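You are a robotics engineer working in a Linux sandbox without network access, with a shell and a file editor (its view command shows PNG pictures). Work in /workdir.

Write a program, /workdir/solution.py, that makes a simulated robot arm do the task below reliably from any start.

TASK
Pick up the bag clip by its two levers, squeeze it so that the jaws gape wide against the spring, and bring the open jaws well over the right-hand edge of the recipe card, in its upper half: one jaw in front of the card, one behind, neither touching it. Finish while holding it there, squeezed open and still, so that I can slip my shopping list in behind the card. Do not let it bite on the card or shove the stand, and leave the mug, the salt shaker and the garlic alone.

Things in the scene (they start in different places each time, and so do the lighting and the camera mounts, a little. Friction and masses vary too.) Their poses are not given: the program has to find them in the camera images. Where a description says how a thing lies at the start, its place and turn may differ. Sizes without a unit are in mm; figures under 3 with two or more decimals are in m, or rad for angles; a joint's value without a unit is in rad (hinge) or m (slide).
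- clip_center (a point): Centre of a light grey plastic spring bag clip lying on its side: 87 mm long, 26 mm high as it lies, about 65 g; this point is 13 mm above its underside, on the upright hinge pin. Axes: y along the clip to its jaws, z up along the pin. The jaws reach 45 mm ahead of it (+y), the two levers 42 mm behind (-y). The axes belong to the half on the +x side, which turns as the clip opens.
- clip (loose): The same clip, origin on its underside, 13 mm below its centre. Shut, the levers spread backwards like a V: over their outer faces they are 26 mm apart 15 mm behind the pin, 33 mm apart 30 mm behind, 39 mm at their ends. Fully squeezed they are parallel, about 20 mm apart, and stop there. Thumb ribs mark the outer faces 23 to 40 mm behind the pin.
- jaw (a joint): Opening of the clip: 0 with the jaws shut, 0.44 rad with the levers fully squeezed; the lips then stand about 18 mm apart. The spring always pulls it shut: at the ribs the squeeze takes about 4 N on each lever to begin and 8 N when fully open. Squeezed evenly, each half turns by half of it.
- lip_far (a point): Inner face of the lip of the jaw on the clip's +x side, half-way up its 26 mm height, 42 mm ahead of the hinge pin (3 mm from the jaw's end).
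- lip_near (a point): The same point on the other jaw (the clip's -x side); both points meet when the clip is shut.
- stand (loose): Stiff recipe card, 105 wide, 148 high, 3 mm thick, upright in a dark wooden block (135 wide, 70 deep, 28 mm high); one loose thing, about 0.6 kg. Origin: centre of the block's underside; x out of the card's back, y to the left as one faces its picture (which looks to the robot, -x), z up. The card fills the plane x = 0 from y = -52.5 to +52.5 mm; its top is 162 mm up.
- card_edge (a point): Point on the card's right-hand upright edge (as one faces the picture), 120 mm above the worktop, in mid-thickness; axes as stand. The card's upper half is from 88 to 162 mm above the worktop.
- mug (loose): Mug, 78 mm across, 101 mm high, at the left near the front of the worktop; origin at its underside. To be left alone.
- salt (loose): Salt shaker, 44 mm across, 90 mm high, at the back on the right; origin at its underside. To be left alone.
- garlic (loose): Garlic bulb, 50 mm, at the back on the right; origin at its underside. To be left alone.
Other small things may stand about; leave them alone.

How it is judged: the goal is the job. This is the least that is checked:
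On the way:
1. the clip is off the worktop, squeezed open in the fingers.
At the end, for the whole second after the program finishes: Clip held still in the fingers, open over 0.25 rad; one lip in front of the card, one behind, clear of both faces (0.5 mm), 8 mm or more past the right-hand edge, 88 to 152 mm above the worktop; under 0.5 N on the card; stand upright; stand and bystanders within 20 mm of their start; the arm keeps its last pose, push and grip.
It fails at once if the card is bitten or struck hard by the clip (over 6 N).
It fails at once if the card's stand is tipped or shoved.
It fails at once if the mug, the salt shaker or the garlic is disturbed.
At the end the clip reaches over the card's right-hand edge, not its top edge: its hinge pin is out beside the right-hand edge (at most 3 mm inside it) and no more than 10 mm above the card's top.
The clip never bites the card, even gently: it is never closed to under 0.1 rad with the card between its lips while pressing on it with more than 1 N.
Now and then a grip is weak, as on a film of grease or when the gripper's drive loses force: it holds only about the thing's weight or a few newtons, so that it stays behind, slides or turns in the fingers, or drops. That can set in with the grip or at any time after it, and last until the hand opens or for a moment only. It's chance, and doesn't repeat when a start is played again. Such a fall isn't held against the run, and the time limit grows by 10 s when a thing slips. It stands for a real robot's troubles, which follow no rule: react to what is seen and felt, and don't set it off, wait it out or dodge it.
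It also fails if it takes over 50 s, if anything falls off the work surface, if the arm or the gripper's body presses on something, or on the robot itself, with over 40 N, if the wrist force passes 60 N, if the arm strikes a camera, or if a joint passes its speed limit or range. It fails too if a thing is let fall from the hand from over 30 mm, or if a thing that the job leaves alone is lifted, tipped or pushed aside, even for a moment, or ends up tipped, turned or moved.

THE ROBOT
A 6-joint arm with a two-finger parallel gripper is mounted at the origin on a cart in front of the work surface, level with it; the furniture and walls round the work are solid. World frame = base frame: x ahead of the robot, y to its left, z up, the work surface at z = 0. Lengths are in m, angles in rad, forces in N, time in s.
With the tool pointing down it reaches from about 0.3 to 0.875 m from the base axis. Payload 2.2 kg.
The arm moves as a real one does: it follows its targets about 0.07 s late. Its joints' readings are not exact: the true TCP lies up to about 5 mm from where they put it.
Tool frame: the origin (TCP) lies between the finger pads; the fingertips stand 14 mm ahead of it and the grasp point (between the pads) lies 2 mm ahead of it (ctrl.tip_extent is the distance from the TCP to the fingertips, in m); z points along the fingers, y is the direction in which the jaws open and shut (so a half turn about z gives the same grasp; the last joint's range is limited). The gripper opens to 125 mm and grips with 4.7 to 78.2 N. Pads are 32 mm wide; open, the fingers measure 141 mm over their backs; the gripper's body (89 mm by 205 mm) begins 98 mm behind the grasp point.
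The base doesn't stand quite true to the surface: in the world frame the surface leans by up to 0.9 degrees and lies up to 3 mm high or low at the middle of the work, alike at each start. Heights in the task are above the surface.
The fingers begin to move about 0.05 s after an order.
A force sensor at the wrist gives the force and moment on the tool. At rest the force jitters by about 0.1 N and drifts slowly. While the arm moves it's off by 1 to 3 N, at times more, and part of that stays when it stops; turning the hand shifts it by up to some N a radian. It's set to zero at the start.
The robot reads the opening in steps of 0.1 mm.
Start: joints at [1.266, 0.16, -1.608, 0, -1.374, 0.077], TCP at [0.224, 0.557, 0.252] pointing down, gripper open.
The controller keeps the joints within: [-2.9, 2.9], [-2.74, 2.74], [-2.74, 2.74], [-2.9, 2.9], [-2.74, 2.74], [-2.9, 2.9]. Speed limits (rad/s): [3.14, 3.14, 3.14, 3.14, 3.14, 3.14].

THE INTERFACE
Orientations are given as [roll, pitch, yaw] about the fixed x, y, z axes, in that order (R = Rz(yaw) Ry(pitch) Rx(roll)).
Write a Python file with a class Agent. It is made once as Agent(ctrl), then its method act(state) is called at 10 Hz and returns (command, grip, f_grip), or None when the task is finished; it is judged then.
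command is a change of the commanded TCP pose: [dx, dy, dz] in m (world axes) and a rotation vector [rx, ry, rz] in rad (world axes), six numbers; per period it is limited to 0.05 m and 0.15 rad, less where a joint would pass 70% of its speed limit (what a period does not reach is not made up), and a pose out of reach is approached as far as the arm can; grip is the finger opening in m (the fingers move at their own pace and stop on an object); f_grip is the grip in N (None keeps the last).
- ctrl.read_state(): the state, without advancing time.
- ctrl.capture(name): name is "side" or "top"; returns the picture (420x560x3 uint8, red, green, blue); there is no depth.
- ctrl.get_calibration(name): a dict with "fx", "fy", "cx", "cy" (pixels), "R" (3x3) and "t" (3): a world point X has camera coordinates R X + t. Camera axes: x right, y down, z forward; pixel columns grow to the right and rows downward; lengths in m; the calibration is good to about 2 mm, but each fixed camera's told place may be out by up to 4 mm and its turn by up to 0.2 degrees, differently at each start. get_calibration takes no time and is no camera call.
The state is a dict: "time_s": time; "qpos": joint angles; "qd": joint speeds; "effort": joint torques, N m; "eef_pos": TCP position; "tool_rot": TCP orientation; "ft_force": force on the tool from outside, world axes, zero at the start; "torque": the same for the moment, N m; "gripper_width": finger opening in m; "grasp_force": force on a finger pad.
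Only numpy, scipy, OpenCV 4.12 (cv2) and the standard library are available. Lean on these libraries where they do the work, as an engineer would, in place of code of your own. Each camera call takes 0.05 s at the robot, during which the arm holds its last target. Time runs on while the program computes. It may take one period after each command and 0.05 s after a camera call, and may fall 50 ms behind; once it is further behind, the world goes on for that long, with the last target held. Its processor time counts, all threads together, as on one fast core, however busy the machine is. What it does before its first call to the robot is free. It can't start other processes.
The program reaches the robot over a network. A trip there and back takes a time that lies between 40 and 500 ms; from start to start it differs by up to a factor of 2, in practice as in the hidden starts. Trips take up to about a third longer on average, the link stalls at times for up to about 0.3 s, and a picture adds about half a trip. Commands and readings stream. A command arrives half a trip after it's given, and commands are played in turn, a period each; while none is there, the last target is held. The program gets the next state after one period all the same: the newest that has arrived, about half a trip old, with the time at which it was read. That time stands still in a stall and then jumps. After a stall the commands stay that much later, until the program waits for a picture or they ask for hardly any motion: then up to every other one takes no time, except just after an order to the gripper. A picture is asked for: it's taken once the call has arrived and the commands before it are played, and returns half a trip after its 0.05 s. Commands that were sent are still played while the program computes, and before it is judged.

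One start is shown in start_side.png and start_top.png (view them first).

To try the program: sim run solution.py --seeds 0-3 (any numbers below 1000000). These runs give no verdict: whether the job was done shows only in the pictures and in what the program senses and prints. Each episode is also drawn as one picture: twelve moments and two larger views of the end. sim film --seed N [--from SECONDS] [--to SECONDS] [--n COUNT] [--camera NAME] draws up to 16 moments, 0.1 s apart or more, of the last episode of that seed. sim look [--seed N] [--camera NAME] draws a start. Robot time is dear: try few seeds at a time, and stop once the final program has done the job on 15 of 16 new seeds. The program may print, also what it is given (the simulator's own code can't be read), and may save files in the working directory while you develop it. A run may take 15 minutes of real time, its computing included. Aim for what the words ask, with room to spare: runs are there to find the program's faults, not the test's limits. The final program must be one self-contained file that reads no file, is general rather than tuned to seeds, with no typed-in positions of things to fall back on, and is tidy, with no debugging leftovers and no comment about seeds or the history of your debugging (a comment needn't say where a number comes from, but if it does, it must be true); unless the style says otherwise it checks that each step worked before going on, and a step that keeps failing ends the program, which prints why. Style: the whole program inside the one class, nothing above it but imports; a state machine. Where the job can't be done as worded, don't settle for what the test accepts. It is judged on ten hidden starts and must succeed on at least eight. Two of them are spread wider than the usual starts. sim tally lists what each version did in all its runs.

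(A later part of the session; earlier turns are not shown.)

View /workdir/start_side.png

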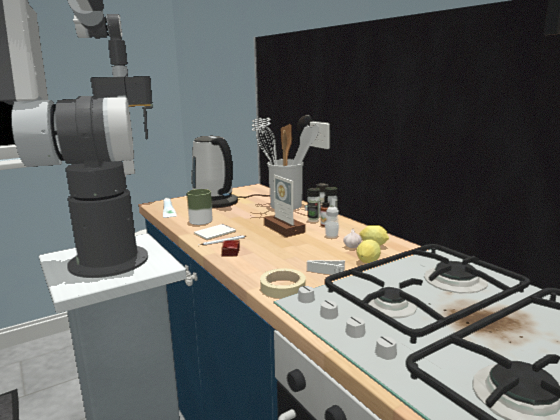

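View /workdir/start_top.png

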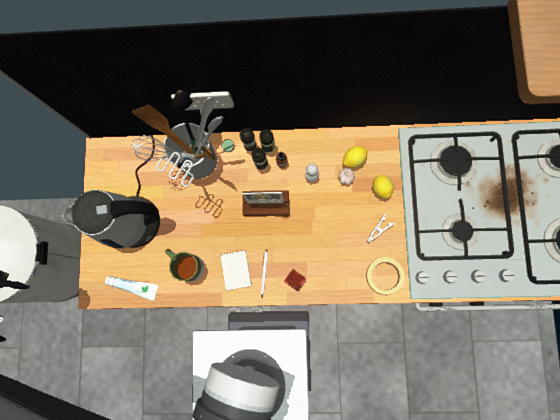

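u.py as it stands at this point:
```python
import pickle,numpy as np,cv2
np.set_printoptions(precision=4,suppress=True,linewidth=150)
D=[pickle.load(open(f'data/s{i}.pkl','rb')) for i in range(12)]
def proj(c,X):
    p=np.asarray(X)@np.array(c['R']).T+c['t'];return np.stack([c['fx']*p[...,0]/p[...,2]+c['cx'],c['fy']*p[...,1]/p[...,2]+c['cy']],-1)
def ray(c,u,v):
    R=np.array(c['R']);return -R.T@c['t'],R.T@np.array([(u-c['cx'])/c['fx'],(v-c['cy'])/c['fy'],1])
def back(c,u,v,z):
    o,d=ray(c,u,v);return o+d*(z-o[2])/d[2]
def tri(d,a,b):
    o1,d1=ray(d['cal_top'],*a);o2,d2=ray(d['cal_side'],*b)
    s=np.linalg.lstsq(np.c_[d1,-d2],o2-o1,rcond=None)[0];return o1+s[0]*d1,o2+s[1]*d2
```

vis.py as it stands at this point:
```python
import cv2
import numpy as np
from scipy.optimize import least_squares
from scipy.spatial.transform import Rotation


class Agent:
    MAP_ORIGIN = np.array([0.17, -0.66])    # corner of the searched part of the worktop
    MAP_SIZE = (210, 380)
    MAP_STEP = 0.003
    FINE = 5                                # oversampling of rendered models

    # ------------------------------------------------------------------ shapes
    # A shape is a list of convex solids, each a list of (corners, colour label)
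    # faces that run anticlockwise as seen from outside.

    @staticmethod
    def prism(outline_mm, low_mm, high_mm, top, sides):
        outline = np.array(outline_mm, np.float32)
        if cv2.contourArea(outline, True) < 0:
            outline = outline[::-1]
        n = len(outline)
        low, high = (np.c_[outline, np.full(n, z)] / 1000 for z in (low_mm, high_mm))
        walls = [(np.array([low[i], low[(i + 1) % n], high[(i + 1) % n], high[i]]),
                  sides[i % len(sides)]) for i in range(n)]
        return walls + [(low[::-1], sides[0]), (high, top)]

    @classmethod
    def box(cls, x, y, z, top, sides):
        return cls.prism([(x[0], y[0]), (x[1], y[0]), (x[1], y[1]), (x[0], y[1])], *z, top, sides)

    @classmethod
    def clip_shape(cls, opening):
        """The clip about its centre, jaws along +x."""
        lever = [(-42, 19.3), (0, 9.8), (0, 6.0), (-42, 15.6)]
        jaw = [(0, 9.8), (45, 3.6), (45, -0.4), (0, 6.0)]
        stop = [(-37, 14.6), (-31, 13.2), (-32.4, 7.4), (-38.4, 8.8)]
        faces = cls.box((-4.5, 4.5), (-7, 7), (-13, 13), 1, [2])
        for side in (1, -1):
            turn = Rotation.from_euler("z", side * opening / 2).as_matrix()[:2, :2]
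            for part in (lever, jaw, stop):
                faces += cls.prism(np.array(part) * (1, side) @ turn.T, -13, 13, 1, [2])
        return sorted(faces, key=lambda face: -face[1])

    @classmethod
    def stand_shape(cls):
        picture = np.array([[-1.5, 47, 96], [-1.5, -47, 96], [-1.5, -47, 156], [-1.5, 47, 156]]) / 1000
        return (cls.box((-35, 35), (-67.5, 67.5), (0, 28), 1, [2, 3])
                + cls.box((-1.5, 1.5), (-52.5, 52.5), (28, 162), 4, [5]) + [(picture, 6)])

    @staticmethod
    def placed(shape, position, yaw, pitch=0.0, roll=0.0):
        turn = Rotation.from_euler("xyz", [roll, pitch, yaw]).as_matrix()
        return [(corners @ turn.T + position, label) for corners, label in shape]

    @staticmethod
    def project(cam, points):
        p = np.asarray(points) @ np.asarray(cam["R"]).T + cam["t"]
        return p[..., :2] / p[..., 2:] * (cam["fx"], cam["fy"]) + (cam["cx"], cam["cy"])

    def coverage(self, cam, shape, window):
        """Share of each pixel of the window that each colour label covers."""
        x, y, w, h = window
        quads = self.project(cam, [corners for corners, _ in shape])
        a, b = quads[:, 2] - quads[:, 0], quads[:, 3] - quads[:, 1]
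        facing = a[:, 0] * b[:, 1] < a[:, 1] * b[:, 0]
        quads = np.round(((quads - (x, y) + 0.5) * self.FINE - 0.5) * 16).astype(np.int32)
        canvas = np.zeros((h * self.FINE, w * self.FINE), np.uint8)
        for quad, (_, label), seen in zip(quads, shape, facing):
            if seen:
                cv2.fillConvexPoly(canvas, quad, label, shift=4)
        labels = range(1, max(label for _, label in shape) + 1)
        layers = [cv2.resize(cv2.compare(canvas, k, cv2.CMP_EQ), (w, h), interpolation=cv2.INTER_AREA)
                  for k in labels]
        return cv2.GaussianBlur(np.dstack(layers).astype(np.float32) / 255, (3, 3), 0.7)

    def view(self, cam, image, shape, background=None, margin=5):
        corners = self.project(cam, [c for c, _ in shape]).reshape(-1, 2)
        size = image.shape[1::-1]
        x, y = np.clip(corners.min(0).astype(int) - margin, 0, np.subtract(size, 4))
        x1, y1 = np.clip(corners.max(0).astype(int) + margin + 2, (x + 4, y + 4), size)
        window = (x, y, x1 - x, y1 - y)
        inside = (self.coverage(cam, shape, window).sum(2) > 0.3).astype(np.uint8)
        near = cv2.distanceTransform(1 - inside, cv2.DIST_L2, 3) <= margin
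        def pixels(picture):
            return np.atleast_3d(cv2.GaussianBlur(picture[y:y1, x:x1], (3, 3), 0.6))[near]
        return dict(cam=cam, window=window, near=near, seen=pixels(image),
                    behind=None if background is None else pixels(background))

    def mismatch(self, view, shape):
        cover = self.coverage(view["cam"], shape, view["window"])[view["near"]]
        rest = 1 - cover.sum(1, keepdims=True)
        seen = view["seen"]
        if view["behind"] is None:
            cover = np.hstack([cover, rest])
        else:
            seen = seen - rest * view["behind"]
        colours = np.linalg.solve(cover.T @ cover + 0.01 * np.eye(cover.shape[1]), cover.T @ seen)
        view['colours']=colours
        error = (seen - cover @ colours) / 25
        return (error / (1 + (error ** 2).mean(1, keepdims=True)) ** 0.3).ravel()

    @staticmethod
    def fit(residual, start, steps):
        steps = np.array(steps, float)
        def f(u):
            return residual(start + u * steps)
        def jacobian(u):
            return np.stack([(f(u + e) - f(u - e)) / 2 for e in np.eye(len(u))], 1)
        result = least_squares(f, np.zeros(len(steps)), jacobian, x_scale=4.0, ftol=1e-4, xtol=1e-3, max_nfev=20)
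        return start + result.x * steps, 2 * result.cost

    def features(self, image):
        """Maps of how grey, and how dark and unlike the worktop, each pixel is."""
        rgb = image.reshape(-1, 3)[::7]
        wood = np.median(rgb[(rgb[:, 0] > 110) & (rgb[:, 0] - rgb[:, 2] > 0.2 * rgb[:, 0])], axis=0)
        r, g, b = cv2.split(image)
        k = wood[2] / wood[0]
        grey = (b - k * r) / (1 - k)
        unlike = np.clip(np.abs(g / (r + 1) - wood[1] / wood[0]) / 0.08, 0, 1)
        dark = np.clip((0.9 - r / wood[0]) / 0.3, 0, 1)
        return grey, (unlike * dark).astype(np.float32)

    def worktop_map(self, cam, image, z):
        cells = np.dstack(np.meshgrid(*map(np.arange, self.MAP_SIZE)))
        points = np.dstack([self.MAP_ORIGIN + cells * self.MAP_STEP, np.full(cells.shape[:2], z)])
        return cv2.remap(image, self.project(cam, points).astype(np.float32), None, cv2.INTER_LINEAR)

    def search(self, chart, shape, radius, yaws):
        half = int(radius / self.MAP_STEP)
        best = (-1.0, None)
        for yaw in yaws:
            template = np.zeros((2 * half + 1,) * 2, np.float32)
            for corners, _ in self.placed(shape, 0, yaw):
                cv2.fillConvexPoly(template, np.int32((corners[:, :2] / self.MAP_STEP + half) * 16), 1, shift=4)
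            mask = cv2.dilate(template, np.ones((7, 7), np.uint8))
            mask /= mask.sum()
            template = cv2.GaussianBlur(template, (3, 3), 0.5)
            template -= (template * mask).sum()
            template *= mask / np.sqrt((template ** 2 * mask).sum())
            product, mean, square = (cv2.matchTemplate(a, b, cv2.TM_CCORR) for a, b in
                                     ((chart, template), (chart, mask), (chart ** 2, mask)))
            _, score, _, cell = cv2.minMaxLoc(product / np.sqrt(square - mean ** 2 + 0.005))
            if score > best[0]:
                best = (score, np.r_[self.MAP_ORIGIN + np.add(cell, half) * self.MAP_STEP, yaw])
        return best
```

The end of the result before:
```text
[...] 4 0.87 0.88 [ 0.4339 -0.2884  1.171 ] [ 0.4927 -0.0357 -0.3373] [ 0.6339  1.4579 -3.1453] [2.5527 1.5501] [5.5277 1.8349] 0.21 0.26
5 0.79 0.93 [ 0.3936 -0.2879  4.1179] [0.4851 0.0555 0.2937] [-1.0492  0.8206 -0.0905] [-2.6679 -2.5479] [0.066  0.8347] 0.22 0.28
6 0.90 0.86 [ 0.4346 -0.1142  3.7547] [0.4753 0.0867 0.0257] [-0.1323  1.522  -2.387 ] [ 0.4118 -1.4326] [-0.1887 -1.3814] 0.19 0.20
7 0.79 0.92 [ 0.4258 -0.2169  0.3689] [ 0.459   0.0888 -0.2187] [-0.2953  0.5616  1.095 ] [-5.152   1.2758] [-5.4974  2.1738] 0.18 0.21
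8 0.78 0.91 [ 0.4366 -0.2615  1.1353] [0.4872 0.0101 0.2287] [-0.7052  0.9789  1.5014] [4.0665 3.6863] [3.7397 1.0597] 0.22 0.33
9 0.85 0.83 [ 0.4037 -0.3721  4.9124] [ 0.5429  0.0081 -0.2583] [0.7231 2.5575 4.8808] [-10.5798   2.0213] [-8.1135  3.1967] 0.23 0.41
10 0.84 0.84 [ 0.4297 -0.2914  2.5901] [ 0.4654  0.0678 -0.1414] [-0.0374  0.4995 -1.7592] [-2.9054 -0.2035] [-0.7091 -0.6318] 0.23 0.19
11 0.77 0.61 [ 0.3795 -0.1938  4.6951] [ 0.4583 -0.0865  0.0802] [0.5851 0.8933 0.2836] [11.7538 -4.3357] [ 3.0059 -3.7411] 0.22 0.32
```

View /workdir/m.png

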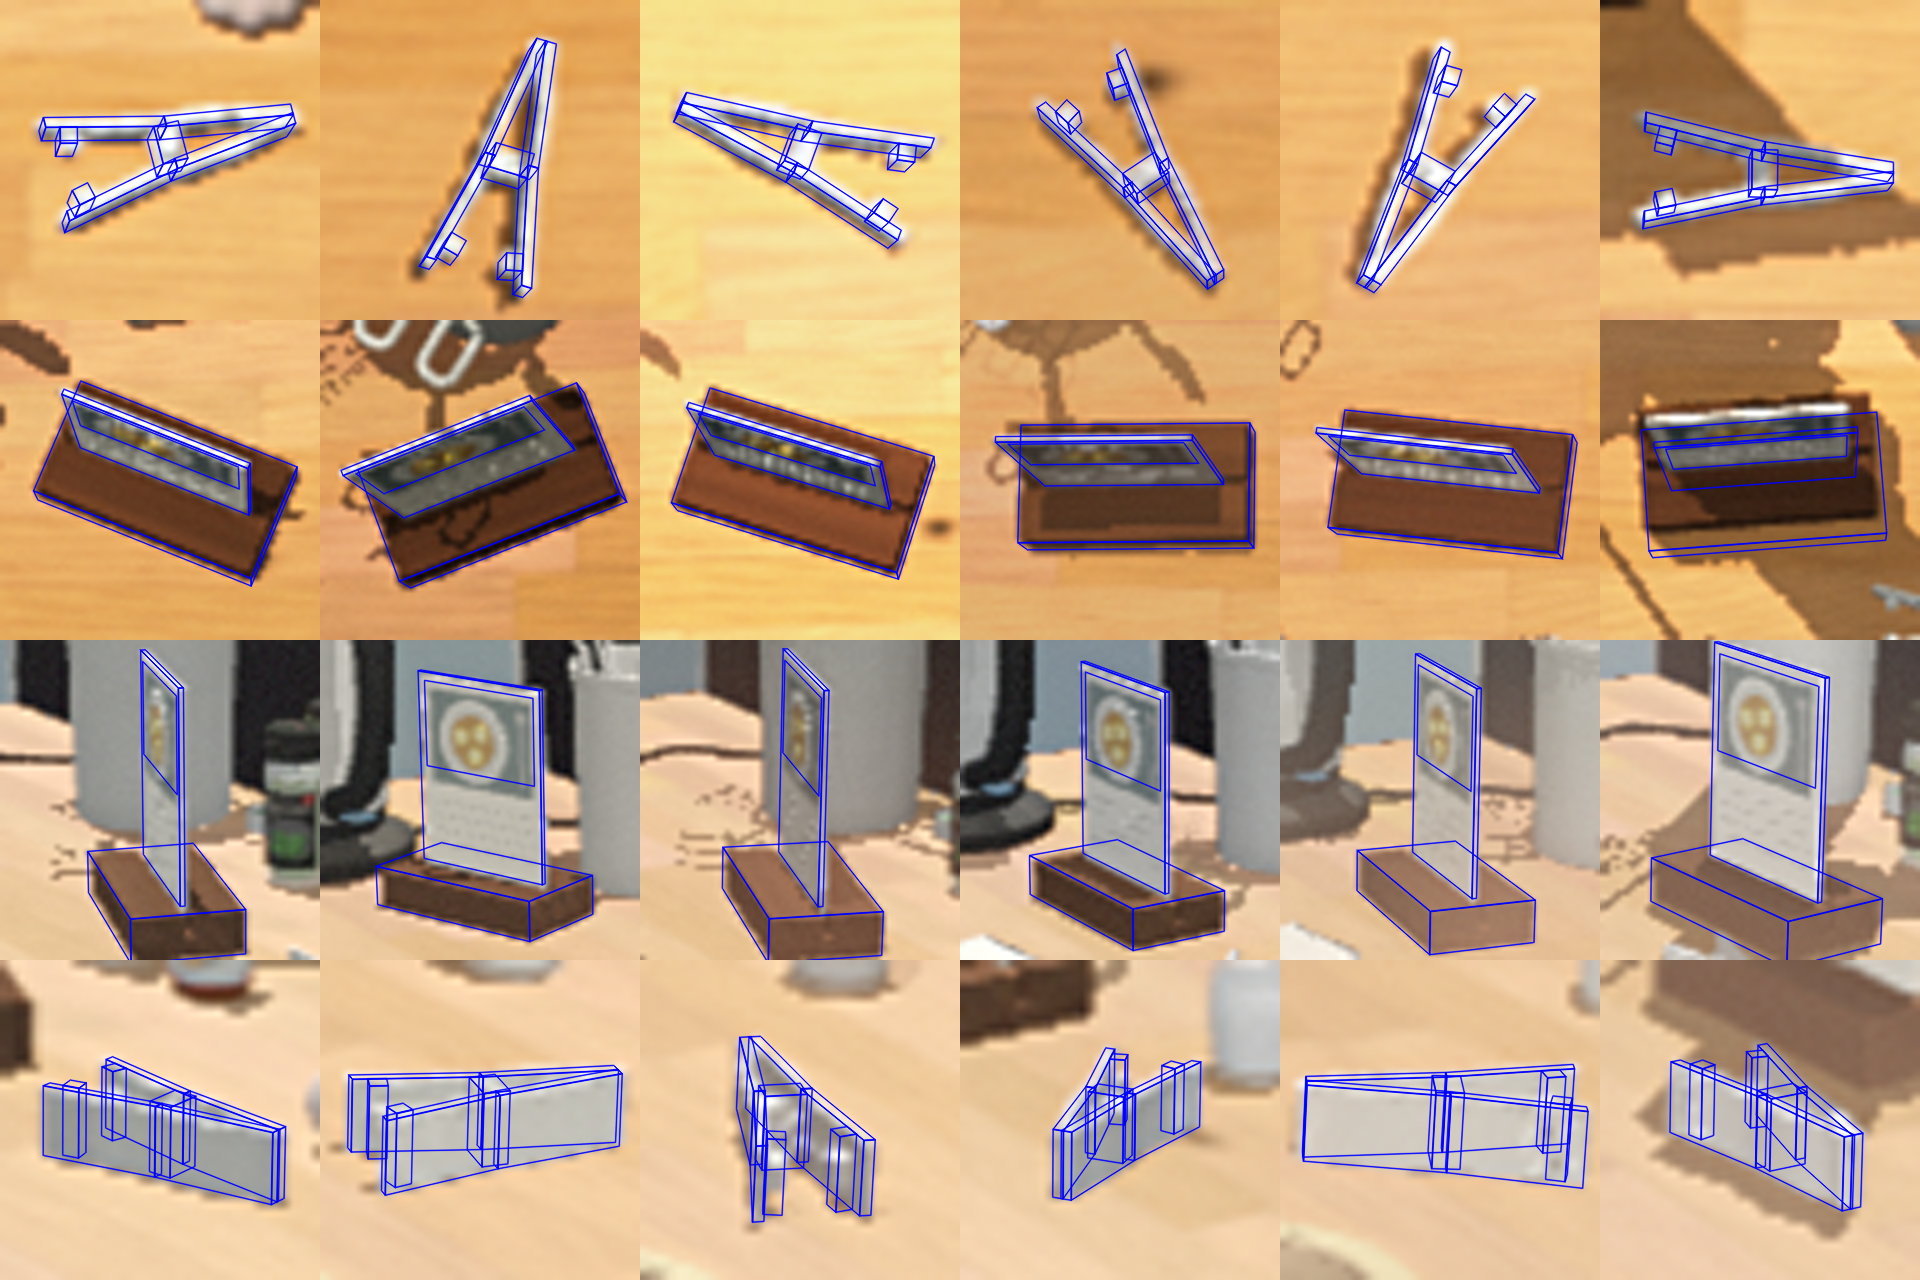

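```bash
cd /workdir; cat > solution.py <<'E'
import itertools
from collections import Counter, deque

import cv2
import numpy as np
from scipy.optimize import least_squares
from scipy.spatial.transform import Rotation


class Agent:
    """Squeezes the bag clip open and holds it over the right-hand edge of the card.

    A state machine. Each state is a method that checks the step before it, queues
    a motion and names the next state, which runs once the arm is at rest:

        survey > approach > descend > squeeze > lift > carry > aim > insert > verify > done

    After a slip or an unexpected contact:

        withdraw > recover > set_down > release > stand_clear > approach

    Neither the cameras nor the arm are accurate enough for the gap between the
    lips, so the held clip is measured against the card in the same two cameras.

    A hand pose is (x, y, z, heading, lean). The heading is where the clip's jaws
    point; the lean tips the hand back from upright, away from the jaws.
    """

    PERIOD = 0.1
    SPEED, TURN_RATE = 0.40, 1.2            # peak values in free space
    MAX_TRIES = 4

    # Grasp
    OPEN_WIDTH = 0.070
    SQUEEZED_WIDTH = (0.017, 0.0235)
    GRIP_FORCE = 35.0
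    GRASP_BEHIND_PIN = 0.029
    TIP_CLEARANCE = 0.006
    TRAVEL_HEIGHT = 0.22

    # Hold
    LEAN = np.radians(25)                   # keeps the hand away from the card and what stands behind it
    LOOK_LEAN = np.radians(30)              # shows the jaws to the top camera
    MAX_RISE = np.radians(10)               # how far the jaws may point upwards at the end
    LIP_REACH = 0.042
    LIP_HEIGHT = 0.132
    LIP_DEPTH = 0.021
    STAND_OFF = 0.030
    CARD_HALF_WIDTH, CARD_TOP = 0.0525, 0.162

    # Vision
    MAP_ORIGIN, MAP_SIZE, MAP_STEP = np.array([0.17, -0.66]), (210, 380), 0.003
    OVERSAMPLING = 5

    def __init__(self, ctrl):
        cv2.setNumThreads(1)
        self.ctrl = ctrl
        self.shut_clip, self.open_clip = self.clip_shape(0.0), self.clip_shape(0.44)
        self.cams = {name: dict(ctrl.get_calibration(name)) for name in ("top", "side")}
        self.now = ctrl.read_state()
        self.state = "survey"
        self.tries = Counter()
        self.path = deque()
        self.pose = np.r_[self.now["eef_pos"], self.now["tool_rot"][2], 0.0]
        self.commanded_turn = Rotation.from_euler("xyz", self.now["tool_rot"])
        self.flipped = False                # the tool's x axis points away from the jaws
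        self.grip = self.OPEN_WIDTH
        self.holding = False
        self.force_limit = self.rest_force = None
        self.touched_at = None
        self.idle = 0

    def act(self, state):
        self.now = state
        self.watch()
        while not self.path and self.at_rest():
            if self.state in ("done", "failed"):
                return None
            self.force_limit = None
            self.state = getattr(self, self.state)()
        return self.next_command(), self.grip, self.GRIP_FORCE

    # ------------------------------------------------------------------ states

    def survey(self):
        """Find the stand, and keep the pictures as background for the held clip."""
        if self.out_of_tries("survey"):
            return self.fail("the card's stand was not found")
        self.background = self.pictures = self.take_pictures()
        return "approach" if self.find_stand() else "survey"

    def approach(self):
        """Find the clip and bring the open fingers over its levers."""
        if self.out_of_tries("grasp"):
            return self.fail("no firm hold on the clip after several tries")
        while (clip := self.find_clip()) is None:
            if self.out_of_tries("find clip"):
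                return self.fail("no clip was found lying on its side on the worktop")
            self.pictures = self.take_pictures()
        self.grasp = self.plan_grasp(clip)
        if self.grasp is None:
            return self.fail("there is no room for the hand round the clip")
        self.move(self.at_height(self.grasp, self.TRAVEL_HEIGHT), tuck=True)
        self.move(self.at_height(self.grasp, self.grasp[2] + 0.04))
        return "descend"

    def descend(self):
        self.guard(8.0)
        self.move(self.grasp, speed=0.05)
        return "squeeze"

    def squeeze(self):
        self.grip = 0.0
        self.pause(1.0)
        return "lift"

    def lift(self):
        return "done"

    def fail(self, reason):
        print("Giving up:", reason)
        return "failed"

    def out_of_tries(self, step):
        self.tries[step] += 1
        return self.tries[step] > self.MAX_TRIES

    # ------------------------------------------------------------------ motion

    def watch(self):
        """Break off the motion on contact."""
        if self.force_limit and np.linalg.norm(self.now["ft_force"] - self.rest_force) > self.force_limit:
            self.force_limit = None
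            self.touched_at = np.r_[self.now["eef_pos"], self.pose[3:]]
            self.path = deque([self.touched_at])

    def guard(self, limit):
        self.force_limit, self.rest_force, self.touched_at = limit, np.array(self.now["ft_force"]), None

    def at_rest(self):
        there = np.linalg.norm(self.now["eef_pos"] - self.pose[:3]) < 0.0015
        return (there and np.abs(self.now["qd"]).max() < 0.03) or self.idle > 15

    def move(self, goal, speed=SPEED, tuck=False):
        """Queue a smooth move. Tucked, a long sweep bows towards the base, away from tall things."""
        start = self.path[-1] if self.path else self.pose
        change = goal - start
        distance, turn = np.linalg.norm(change[:3]), np.linalg.norm(change[3:])
        cruise = max(distance / speed, turn / self.TURN_RATE)
        ramp = min(0.5, max(cruise, 0.1))
        times = (np.arange(np.ceil((cruise + ramp) / self.PERIOD)) + 0.5) * self.PERIOD
        rates = np.minimum(np.minimum(times, times[::-1]), ramp)
        for share in np.cumsum(rates) / rates.sum():
            self.path.append(start + share * change)

    def pause(self, seconds):
        self.path.extend([self.path[-1] if self.path else self.pose] * round(seconds / self.PERIOD))

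    def next_command(self):
        if not self.path:
            self.idle += 1
            return np.zeros(6)
        pose = self.path.popleft()
        turn = self.hand_turn(pose) * Rotation.from_euler("xz", [np.pi, np.pi * self.flipped])
        command = np.r_[pose[:3] - self.pose[:3], (turn * self.commanded_turn.inv()).as_rotvec()]
        self.pose, self.commanded_turn, self.idle = pose, turn, 0
        return command

    @staticmethod
    def hand_turn(pose):
        """Hand axes: x towards the clip's jaws, y across the pads, z up the fingers."""
        return Rotation.from_euler("yz", [-pose[4], pose[3]])

    @staticmethod
    def at_height(pose, z):
        return np.r_[pose[:2], z, pose[3:]]

    @staticmethod
    def wrap(angle):
        return (angle + np.pi) % (2 * np.pi) - np.pi

    # ---------------------------------------------------------------- planning

    def card_point(self, depth, height):
        """The point of the card's plane that lies `depth` inside its right-hand edge."""
        x, y, yaw = self.stand
        along = depth - self.CARD_HALF_WIDTH
        return np.array([x - along * np.sin(yaw), y + along * np.cos(yaw), height])

    def plan_grasp(self, clip):
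        """The grasp that leans back furthest while the gripper's body stays clear."""
        x, y, heading = clip
        card = [self.card_point(depth, height) for depth in np.linspace(0, 2 * self.CARD_HALF_WIDTH, 12)
                for height in np.linspace(0.08, self.CARD_TOP, 8)]
        obstacles = np.vstack([card, self.tall_things()])
        options = []
        for lean in np.arange(self.LEAN, np.radians(-41), np.radians(-5)):
            drop = self.ctrl.tip_extent * np.cos(lean) + 0.016 * abs(np.sin(lean))
            back = self.GRASP_BEHIND_PIN + 0.006 * np.sin(lean)
            pose = np.array([x - back * np.cos(heading), y - back * np.sin(heading),
                             self.TIP_CLEARANCE + drop, heading, lean])
            local = self.hand_turn(pose).inv().apply(obstacles - pose[:3])
            outside = np.c_[np.abs(local[:, :2]) - (0.0445, 0.1025), 0.096 - local[:, 2]]
            options.append((min(np.linalg.norm(np.maximum(outside, 0), axis=1).min(), 0.02), pose))
        clearance, pose = max(options, key=lambda option: option[0])
        if clearance < 0.008:
            return None

        # Of the two equal grasps, take the one with less wrist travel inside the joint's range.
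        def wrist(place, direction, flipped):
            return self.wrap(np.arctan2(place[1], place[0]) - direction - np.pi * flipped)

        def travel(flipped):
            here = wrist(pose, heading, flipped)
            end = wrist(self.card_point(-0.2, 0), self.stand[2] + np.pi / 2, flipped)
            return abs(here - self.now["qpos"][5]) + abs(end - here) + 100 * (abs(here) > 2.3)

        flipped = min((False, True), key=travel)
        self.pose = self.pose + (0, 0, 0, np.pi * (self.flipped - flipped), 0)
        self.flipped = flipped
        pose[3] = np.arctan2(pose[1], pose[0]) - wrist(pose, heading, flipped) - np.pi * flipped
        self.card_heading = self.wrap(self.stand[2] + np.pi / 2 + np.pi * flipped) - np.pi * flipped
        return pose

    # -------------------------------------------------------------- perception

    def take_pictures(self):
        return {name: self.ctrl.capture(name).astype(np.float32) for name in self.cams}

    def find_stand(self):
        """Place the stand by the top camera, and shift the side camera to agree on it."""
        shape = self.stand_shape()
        top, side = self.cams["top"], self.cams["side"]
        chart = self.worktop_map(top, self.darkness(self.pictures["top"]), 0.028)
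        score, pose = self.search(chart, shape, np.arange(-1.2, 1.21, 0.1))
        if score < 0.45:
            return False

        def standing(p, shift=0):
            return self.placed(shape, np.r_[p[:2], 0] + shift, Rotation.from_euler("z", p[2]))

        def view_of(name):
            picture = self.pictures[name]
            return self.view(name, np.dstack([0.5 * picture, 1.5 * self.greyness(picture)]), standing(pose), 7)

        view = view_of("top")
        pose = self.fit(lambda p: self.mismatch(view, standing(p)), pose, (0.001, 0.001, 0.02), scan=[(0, 1)])
        view = view_of("side")
        shift = self.fit(lambda s: self.mismatch(view, standing(pose, s @ np.asarray(side["R"])[:2])),
                         np.zeros(2), (0.001, 0.001), scan=[(0, 1)])
        if np.linalg.norm(shift) > 0.025:
            return False
        side["t"] = side["t"] + np.r_[shift, 0]
        self.stand = pose
        self.camera_bias = 0.45 * shift[0] * np.asarray(side["R"])[0] * (1, 1, 0)
        return True

    def find_clip(self):
        """(x, y, heading) of the clip on the worktop, or None."""
        grey = self.greyness(self.pictures["top"])
        chart = self.worktop_map(self.cams["top"], grey / 255, 0.024)
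        score, pose = self.search(chart, self.shut_clip, np.arange(0, 2 * np.pi, 0.1))
        if score < 0.62:
            return None

        def lying(p):
            return self.placed(self.shut_clip, (p[0], p[1], 0.013), Rotation.from_euler("z", p[2]))

        view = self.view("top", grey, lying(pose), 4)
        return self.fit(lambda p: self.mismatch(view, lying(p)), pose, (0.001, 0.001, 0.02)) + self.camera_bias

    def tall_things(self):
        """Tops of the columns over the worktop that neither camera can see through."""
        solid = {name: cv2.morphologyEx(np.float32((self.greyness(picture) > 70) | (self.darkness(picture) > 0.6)),
                                        cv2.MORPH_CLOSE, np.ones((3, 3))) for name, picture in self.pictures.items()}
        height = np.zeros(self.MAP_SIZE[::-1])
        standing = np.ones(height.shape, bool)
        for z in np.arange(0.05, 0.101, 0.01):
            for name, cam in self.cams.items():
                standing &= self.worktop_map(cam, solid[name], z) > 0.5
            height[standing] = z
        return np.c_[self.map_cells()[height > 0], height[height > 0]]

    @staticmethod
    def wood_colour(picture):
        rgb = picture.reshape(-1, 3)[::7]
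        return np.median(rgb[(rgb[:, 0] > 110) & (rgb[:, 2] < 0.8 * rgb[:, 0])], axis=0)

    def greyness(self, picture):
        """Zero on the worktop, lit or shaded; a grey thing's brightness on that thing."""
        red, _, blue = self.wood_colour(picture)
        return (red * picture[..., 2] - blue * picture[..., 0]) / (red - blue)

    def darkness(self, picture):
        """From 0 to 1: dark in a way that a shadow on the worktop is not."""
        red, green, _ = self.wood_colour(picture)
        r, g = picture[..., 0] / red, picture[..., 1] / green
        other_hue = np.clip(np.abs(g / (r + 0.005) - 1) / 0.11, 0, 1) * np.clip((0.9 - r) / 0.3, 0, 1)
        return np.maximum(other_hue, np.clip((0.45 - g) / 0.1, 0, 1))

    def map_cells(self):
        return self.MAP_ORIGIN + np.dstack(np.meshgrid(*map(np.arange, self.MAP_SIZE))) * self.MAP_STEP

    def worktop_map(self, cam, image, z):
        """The image resampled on a level grid at height z."""
        points = np.dstack([self.map_cells(), np.full(self.MAP_SIZE[::-1], z)])
        return cv2.remap(image, self.project(cam, points).astype(np.float32), None, cv2.INTER_LINEAR)

    def search(self, chart, shape, yaws):
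        """Best correlation of the shape's footprint with a map, and its (x, y, yaw)."""
        half = int(np.linalg.norm(shape[0][..., :2], axis=2).max() / self.MAP_STEP) + 5
        found = []
        for yaw in yaws:
            template = np.zeros((2 * half + 1,) * 2, np.float32)
            for quad in self.placed(shape, 0, Rotation.from_euler("z", yaw))[0]:
                cv2.fillConvexPoly(template, np.int32((quad[:, :2] / self.MAP_STEP + half) * 16), 1, shift=4)
            mask = cv2.dilate(template, np.ones((7, 7)))
            mask /= mask.sum()
            template = cv2.GaussianBlur(template, (3, 3), 0.5)
            template -= (template * mask).sum()
            template *= mask / np.sqrt((template ** 2 * mask).sum())
            product, mean, square = (cv2.matchTemplate(image, kernel, cv2.TM_CCORR) for image, kernel in
                                     ((chart, template), (chart, mask), (chart ** 2, mask)))
            _, score, _, cell = cv2.minMaxLoc(product / np.sqrt(square - mean ** 2 + 0.005))
            found.append((score, np.r_[self.MAP_ORIGIN + np.add(cell, half) * self.MAP_STEP, yaw]))
        return max(found, key=lambda match: match[0])

    # ----------------------------------------------------------- model fitting

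    @staticmethod
    def fit(residual, start, steps, scan=()):
        """Least squares from `start`, after a coarse grid scan over each group of parameters in `scan`."""
        def scaled(u):
            return residual(start + u * steps)

        def jacobian(u):
            return np.stack([(scaled(u + step) - scaled(u - step)) / 2 for step in unit], axis=1)

        unit, best = np.eye(len(steps)), np.zeros(len(steps))
        for group in scan:
            grid = np.array(list(itertools.product(range(-15, 16, 3), repeat=len(group))))
            best = min(best + grid @ unit[list(group)], key=lambda u: np.sum(scaled(u) ** 2))
        return start + steps * least_squares(scaled, best, jacobian, x_scale=4.0, ftol=1e-4, max_nfev=15).x

    def view(self, name, image, shape, margin, background=None):
        """The pixels of an image that lie within `margin` pixels of the shape."""
        corners = self.project(self.cams[name], shape[0]).reshape(-1, 2)
        size = np.array(image.shape[1::-1])
        low = np.clip(corners.min(0).astype(int) - margin, 0, size - 4)
        high = np.clip(corners.max(0).astype(int) + margin + 2, low + 4, size)
        view = {"cam": self.cams[name], "corner": low, "size": high - low}
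        outside = np.uint8(self.coverage(view, shape).sum(2) < 0.3)
        view["near"] = cv2.distanceTransform(outside, cv2.DIST_L2, 3) <= margin
        for key, source in (("seen", image), ("behind", background)):
            if source is not None:
                patch = cv2.GaussianBlur(source[low[1]:high[1], low[0]:high[0]], (3, 3), 0.6)
                view[key] = np.atleast_3d(patch)[view["near"]]
        return view

    def mismatch(self, view, shape):
        """Robust pixel errors of the rendered shape, each label in the colour that suits it best."""
        cover = self.coverage(view, shape)[view["near"]]
        rest = 1 - cover.sum(1, keepdims=True)
        if "behind" in view:
            seen = view["seen"] - rest * view["behind"]
        else:
            seen, cover = view["seen"], np.hstack([cover, rest])
        colours = np.linalg.solve(cover.T @ cover + 0.01 * np.eye(cover.shape[1]), cover.T @ seen)
        error = (seen - cover @ colours) / 25
        return (error / (1 + np.mean(error ** 2, axis=1, keepdims=True)) ** 0.3).ravel()

    def coverage(self, view, shape):
        """For each pixel of the view, the share that each of the shape's labels covers."""
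        quads, labels = self.project(view["cam"], shape[0]), shape[1]
        a, b = quads[:, 2] - quads[:, 0], quads[:, 3] - quads[:, 1]
        facing = a[:, 0] * b[:, 1] < a[:, 1] * b[:, 0]
        quads = np.int32(np.round(((quads - view["corner"] + 0.5) * self.OVERSAMPLING - 0.5) * 16))
        canvas = np.zeros(view["size"][::-1] * self.OVERSAMPLING, np.uint8)
        for quad, label in zip(quads[facing], labels[facing].tolist()):
            cv2.fillConvexPoly(canvas, quad, label, shift=4)
        layers = [cv2.resize(cv2.inRange(canvas, label, label), view["size"], interpolation=cv2.INTER_AREA)
                  for label in range(1, labels.max() + 1)]
        return cv2.GaussianBlur(np.dstack(layers).astype(np.float32) / 255, (3, 3), 0.7)

    @staticmethod
    def project(cam, points):
        p = points @ np.asarray(cam["R"]).T + cam["t"]
        return p[..., :2] / p[..., 2:] * (cam["fx"], cam["fy"]) + (cam["cx"], cam["cy"])

    # ------------------------------------------------------------------ shapes
    # A shape is (quads, labels): faces in painting order, anticlockwise from outside,
    # with one label for all faces of one colour. Sizes are given in mm.

    @classmethod
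    def clip_shape(cls, opening):
        """The clip about its centre, jaws along +x."""
        lever = [(-42, 19.3), (0, 9.8), (0, 6.0), (-42, 15.6)]
        jaw = [(0, 9.8), (45, 3.6), (45, -0.4), (0, 6.0)]
        stop = [(-37, 14.6), (-31, 13.2), (-32.4, 7.4), (-38.4, 8.8)]
        parts = [cls.box((-4.5, 4.5), (-7, 7), (-13, 13), 1, 2)]
        for side, outline in itertools.product((1, -1), (lever, jaw, stop)):
            part = cls.prism(np.multiply(outline, (1, side)), (-13, 13), 1, 2)
            parts.append(cls.placed(part, 0, Rotation.from_euler("z", side * opening / 2)))
        quads, labels = cls.joined(parts)
        tops_last = np.argsort(-labels)
        return quads[tops_last], labels[tops_last]

    @classmethod
    def stand_shape(cls):
        block = cls.box((-35, 35), (-67.5, 67.5), (0, 28), 1, (2, 3))
        card = cls.box((-1.5, 1.5), (-52.5, 52.5), (28, 162), 4, 5)
        picture = np.array([[(-1.5, 47, 94), (-1.5, -47, 94), (-1.5, -47, 156), (-1.5, 47, 156)]]) / 1000
        return cls.joined([block, card, (picture, [6])])

    @classmethod
    def box(cls, x, y, z, top, sides):
        return cls.prism([(x[0], y[0]), (x[1], y[0]), (x[1], y[1]), (x[0], y[1])], z, top, sides)

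    @staticmethod
    def prism(outline, heights, top, sides):
        outline = np.array(outline, np.float32)
        if cv2.contourArea(outline, True) < 0:
            outline = outline[::-1]
        low, high = (np.c_[outline, np.full(4, z)] / 1000 for z in heights)
        walls = [(low[i - 1], low[i], high[i], high[i - 1]) for i in range(4)]
        return np.array(walls + [low[::-1], high]), np.r_[np.resize(sides, 5), top]

    @staticmethod
    def joined(shapes):
        return tuple(np.concatenate(part) for part in zip(*shapes))

    @staticmethod
    def placed(shape, position, turn):
        return shape[0] @ turn.as_matrix().T + position, shape[1]
E
cat >> u.py <<'E'
class Ctrl:
    tip_extent=.014
    def __init__(s,d): s.d=d
    def get_calibration(s,n): return s.d['cal_'+n]
    def read_state(s): return s.d['st']
    def capture(s,n): return s.d[n][0]
def over(A,n,im,sh,sz=32,s=5):
    c=A.project(A.cams[n],sh[0]);m=((c.reshape(-1,2).min(0)+c.reshape(-1,2).max(0))/2).astype(int)-sz
    o=cv2.resize(im[m[1]:m[1]+2*sz,m[0]:m[0]+2*sz,::-1].astype(np.uint8),None,fx=s,fy=s,interpolation=cv2.INTER_CUBIC);r=o.copy()
    for q in c:
        if cv2.contourArea(q.astype(np.float32),True)<0: cv2.polylines(o,[np.int32(((q-m+.5)*s-.5)*16)],True,(0,255,0),1,cv2.LINE_AA,4)
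    return cv2.addWeighted(o,.5,r,.5,0)
E
cat > v.py <<'E'
from u import *
from solution import Agent
import time
ims=[]
for i,d in enumerate(D):
    A=Agent(Ctrl(d));t=time.process_time();r=A.survey();r2=A.approach()
    print(i,r,r2,A.stand,A.camera_bias*1000,A.grasp,np.degrees(A.grasp[4]).round(),A.flipped,round(A.card_heading,2),len(A.path),'%.2f'%(time.process_time()-t))
    im=d['top'][0][...,::-1].copy();T=A.tall_things()
    for p,z in zip(A.project(A.cams['top'],T).astype(int),T[:,2]):
        if 0<=p[0]<560 and 0<=p[1]<420: im[p[1],p[0]]=(255,0,0) if z<.075 else (0,255,0) if z<.095 else (0,0,255)
    ims.append(im[100:330,100:480])
cv2.imwrite('m.png',np.vstack([np.hstack(ims[i:i+4]) for i in (0,4,8)]))
print('jar',tri(D[0],(110+595/4,60+355/4),(180+540/4,100+378/4)))
E
python3 v.py
cat solution.py > exp.py; cat >> exp.py <<'E'

import pickle
Base=Agent
class Agent(Base):
    def __init__(s,c):
        super().__init__(c); s.log=[]; s.shots=[]; s.leans=[35,25,15]; s.cal0={n:c.get_calibration(n) for n in s.cams}
    def act(s,st):
        r=super().act(st); s.log.append((s.state,st,s.pose))
        if r is None: pickle.dump(dict(log=s.log,shots=s.shots,bg=s.background,cams=s.cams,stand=s.stand,grasp=s.grasp,bias=s.camera_bias),open('data/e_%08d.pkl'%(abs(s.cams['top']['t'][0])*1e8),'wb'))
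        return r
    def descend(s):
        s.guard(8.); s.move(s.grasp,speed=.05); return 'probe0'
    def probe0(s):
        s.f0=np.array(s.now['ft_force']); return 'probe'
    def probe(s):
        df=s.now['ft_force'][2]-s.f0[2]
        print('probe',round(s.pose[2]-s.grasp[2],4),round(s.now['eef_pos'][2]-s.grasp[2],4),round(df,2))
        if df>3 or s.pose[2]<s.grasp[2]-.016: s.move(s.grasp); return 'squeeze'
        s.move(s.pose-(0,0,.001,0,0)); s.pause(.3); return 'probe'
    def lift(s):
        s.move(s.at_height(s.grasp,.22)); 
        s.move(np.r_[s.card_point(-.105,.22),s.card_heading,np.radians(35)]); return 'go'
    def go(s):
        if not s.leans: return 'done'
        s.move(np.r_[s.card_point(-.105,.15),s.card_heading,np.radians(s.leans.pop(0))]); return 'shot'
    def shot(s):
        s.shots.append((s.pose,s.take_pictures())); return 'go'
E
sim run exp.py --seeds 0-1; sim run exp.py --seeds 9;  sim run exp.py --seeds 11
```

View /workdir/m.png

```text
0 approach descend [ 0.5179 -0.0612 -0.3895] [-1.011   0.6825  0.    ] [ 0.4954 -0.2162  0.0226 -1.3472  0.1745] 10.0 False 1.18 35 0.57
1 approach descend [0.5027 0.1504 0.3603] [ 2.9607 -1.9573 -0.    ] [ 0.4375 -0.2874  0.0255 -0.3206  0.4363] 25.0 False 1.93 35 1.43
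2 approach descend [ 0.4621  0.0044 -0.3264] [-1.3712  0.8915  0.    ] [ 0.4779 -0.3108  0.0246 -1.5462  0.3491] 20.0 False 1.24 36 0.89
3 approach descend [ 0.4862 -0.0313 -0.3176] [ 0.5219 -0.338   0.    ] [ 0.4715 -0.213   0.02   -3.1205 -0.    ] -0.0 True -5.03 34 0.89
4 approach descend [ 0.4935 -0.0341 -0.3398] [ 1.7042 -1.1432  0.    ] [ 0.4235 -0.3186  0.0255 -5.106   0.4363] 25.0 True -5.05 40 0.87
5 approach descend [0.4842 0.0563 0.2946] [-0.1583  0.0987  0.    ] [ 0.4115 -0.2619  0.0255 -2.1693  0.4363] 25.0 True -4.42 35 1.25
6 approach descend [0.4752 0.0875 0.0222] [ 0.4372 -0.2815  0.    ] [ 0.4584 -0.098   0.0213 -2.5271 -0.0873] -5.0 True -4.69 31 1.26
7 approach descend [ 0.4587  0.0888 -0.2181] [-1.3657  0.8707 -0.    ] [ 0.395  -0.2273  0.0255  0.3676  0.4363] 25.0 False 1.35 34 1.38
8 approach descend [0.4866 0.0109 0.2293] [ 2.2561 -1.5134 -0.    ] [ 0.4255 -0.2914  0.0255 -5.153   0.4363] 25.0 True -4.48 40 1.21
9 approach descend [ 0.5435  0.0099 -0.2543] [-3.3183  2.0915 -0.    ] [ 0.3942 -0.3394  0.0255 -1.3753  0.4363] 25.0 False 1.32 36 0.84
10 approach descend [ 0.4653  0.0678 -0.1416] [-1.112   0.7068 -0.    ] [ 0.4532 -0.306   0.02   -3.6915 -0.    ] -0.0 True -4.85 36 0.56
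Giving up: there is no room for the hand round the clip
seed 0: ran (24.13 s, 0.62 s of it while the program computed)
  peaks (forces smoothed over 0.04 s; joint_speed as a share of its limit): {'wrist_N': 11.54, 'joint_speed': 0.64}
  printed:
    probe 0.0 0.0007 0.0
    probe -0.001 -0.0009 -0.01
    probe -0.002 -0.0018 -0.05
    probe -0.003 -0.0029 -0.13
    probe -0.004 -0.0038 0.2
    probe -0.005 -0.0049 -0.14
    probe -0.006 -0.0058 0.17
    probe -0.007 -0.0069 -0.02
    probe -0.008 -0.0078 0.34
    probe -0.009 -0.009 0.11
    probe -0.01 -0.0095 2.35
    probe -0.011 -0.0098 10.79
seed 1: ran (22.53 s, 0.39 s of it while the program computed)
  peaks (forces smoothed over 0.04 s; joint_speed as a share of its limit): {'wrist_N': 14.59, 'joint_speed': 0.47}
  printed:
    probe 0.0 0.0003 0.0
    probe -0.001 -0.0008 0.33
    probe -0.002 -0.002 -0.15
    probe -0.003 -0.003 0.26
    probe -0.004 -0.004 0.34
    probe -0.005 -0.0049 0.09
    probe -0.006 -0.0059 0.14
    probe -0.007 -0.0069 0.11
    probe -0.008 -0.0079 0.32
    probe -0.009 -0.0089 -0.01
    probe -0.01 -0.0097 1.89
    probe -0.011 -0.0101 12.79
seed 0 drawn, picture: /workdir/pics/film_14_0.png
seed 1 drawn, picture: /workdir/pics/film_14_1.png
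2 run
seed 9: ran (25.15 s, 0.52 s of it while the program computed)
  peaks (forces smoothed over 0.04 s; joint_speed as a share of its limit): {'wrist_N': 11.91, 'joint_speed': 0.65}
  printed:
    probe 0.0 0.0008 0.0
    probe -0.001 -0.0009 0.06
    probe -0.002 -0.0018 0.22
    probe -0.003 -0.0029 0.09
    probe -0.004 -0.0038 0.53
    probe -0.005 -0.005 0.18
    probe -0.006 -0.0058 0.08
    probe -0.007 -0.007 0.04
    probe -0.008 -0.0078 0.14
    probe -0.009 -0.009 0.18
    probe -0.01 -0.0097 1.51
    probe -0.011 -0.01 10.66
seed 9 drawn, picture: /workdir/pics/film_15_9.png
1 run
seed 11: ran (2.07 s, 0.39 s of it while the program computed)
  peaks (forces smoothed over 0.04 s; joint_speed as a share of its limit): {'wrist_N': 0.14, 'joint_speed': 0.0}
  printed:
    Giving up: there is no room for the hand round the clip
1 run
Traceback (most recent call last):
  File "/workdir/v.py", line 7, in <module>
    print(i,r,r2,A.stand,A.camera_bias*1000,A.grasp,np.degrees(A.grasp[4]).round(),A.flipped,round(A.card_heading,2),len(A.path),'%.2f'%(time.process_time()-t))
                                                               ~~~~~~~^^^
TypeError: 'NoneType' object is not subscriptable
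```

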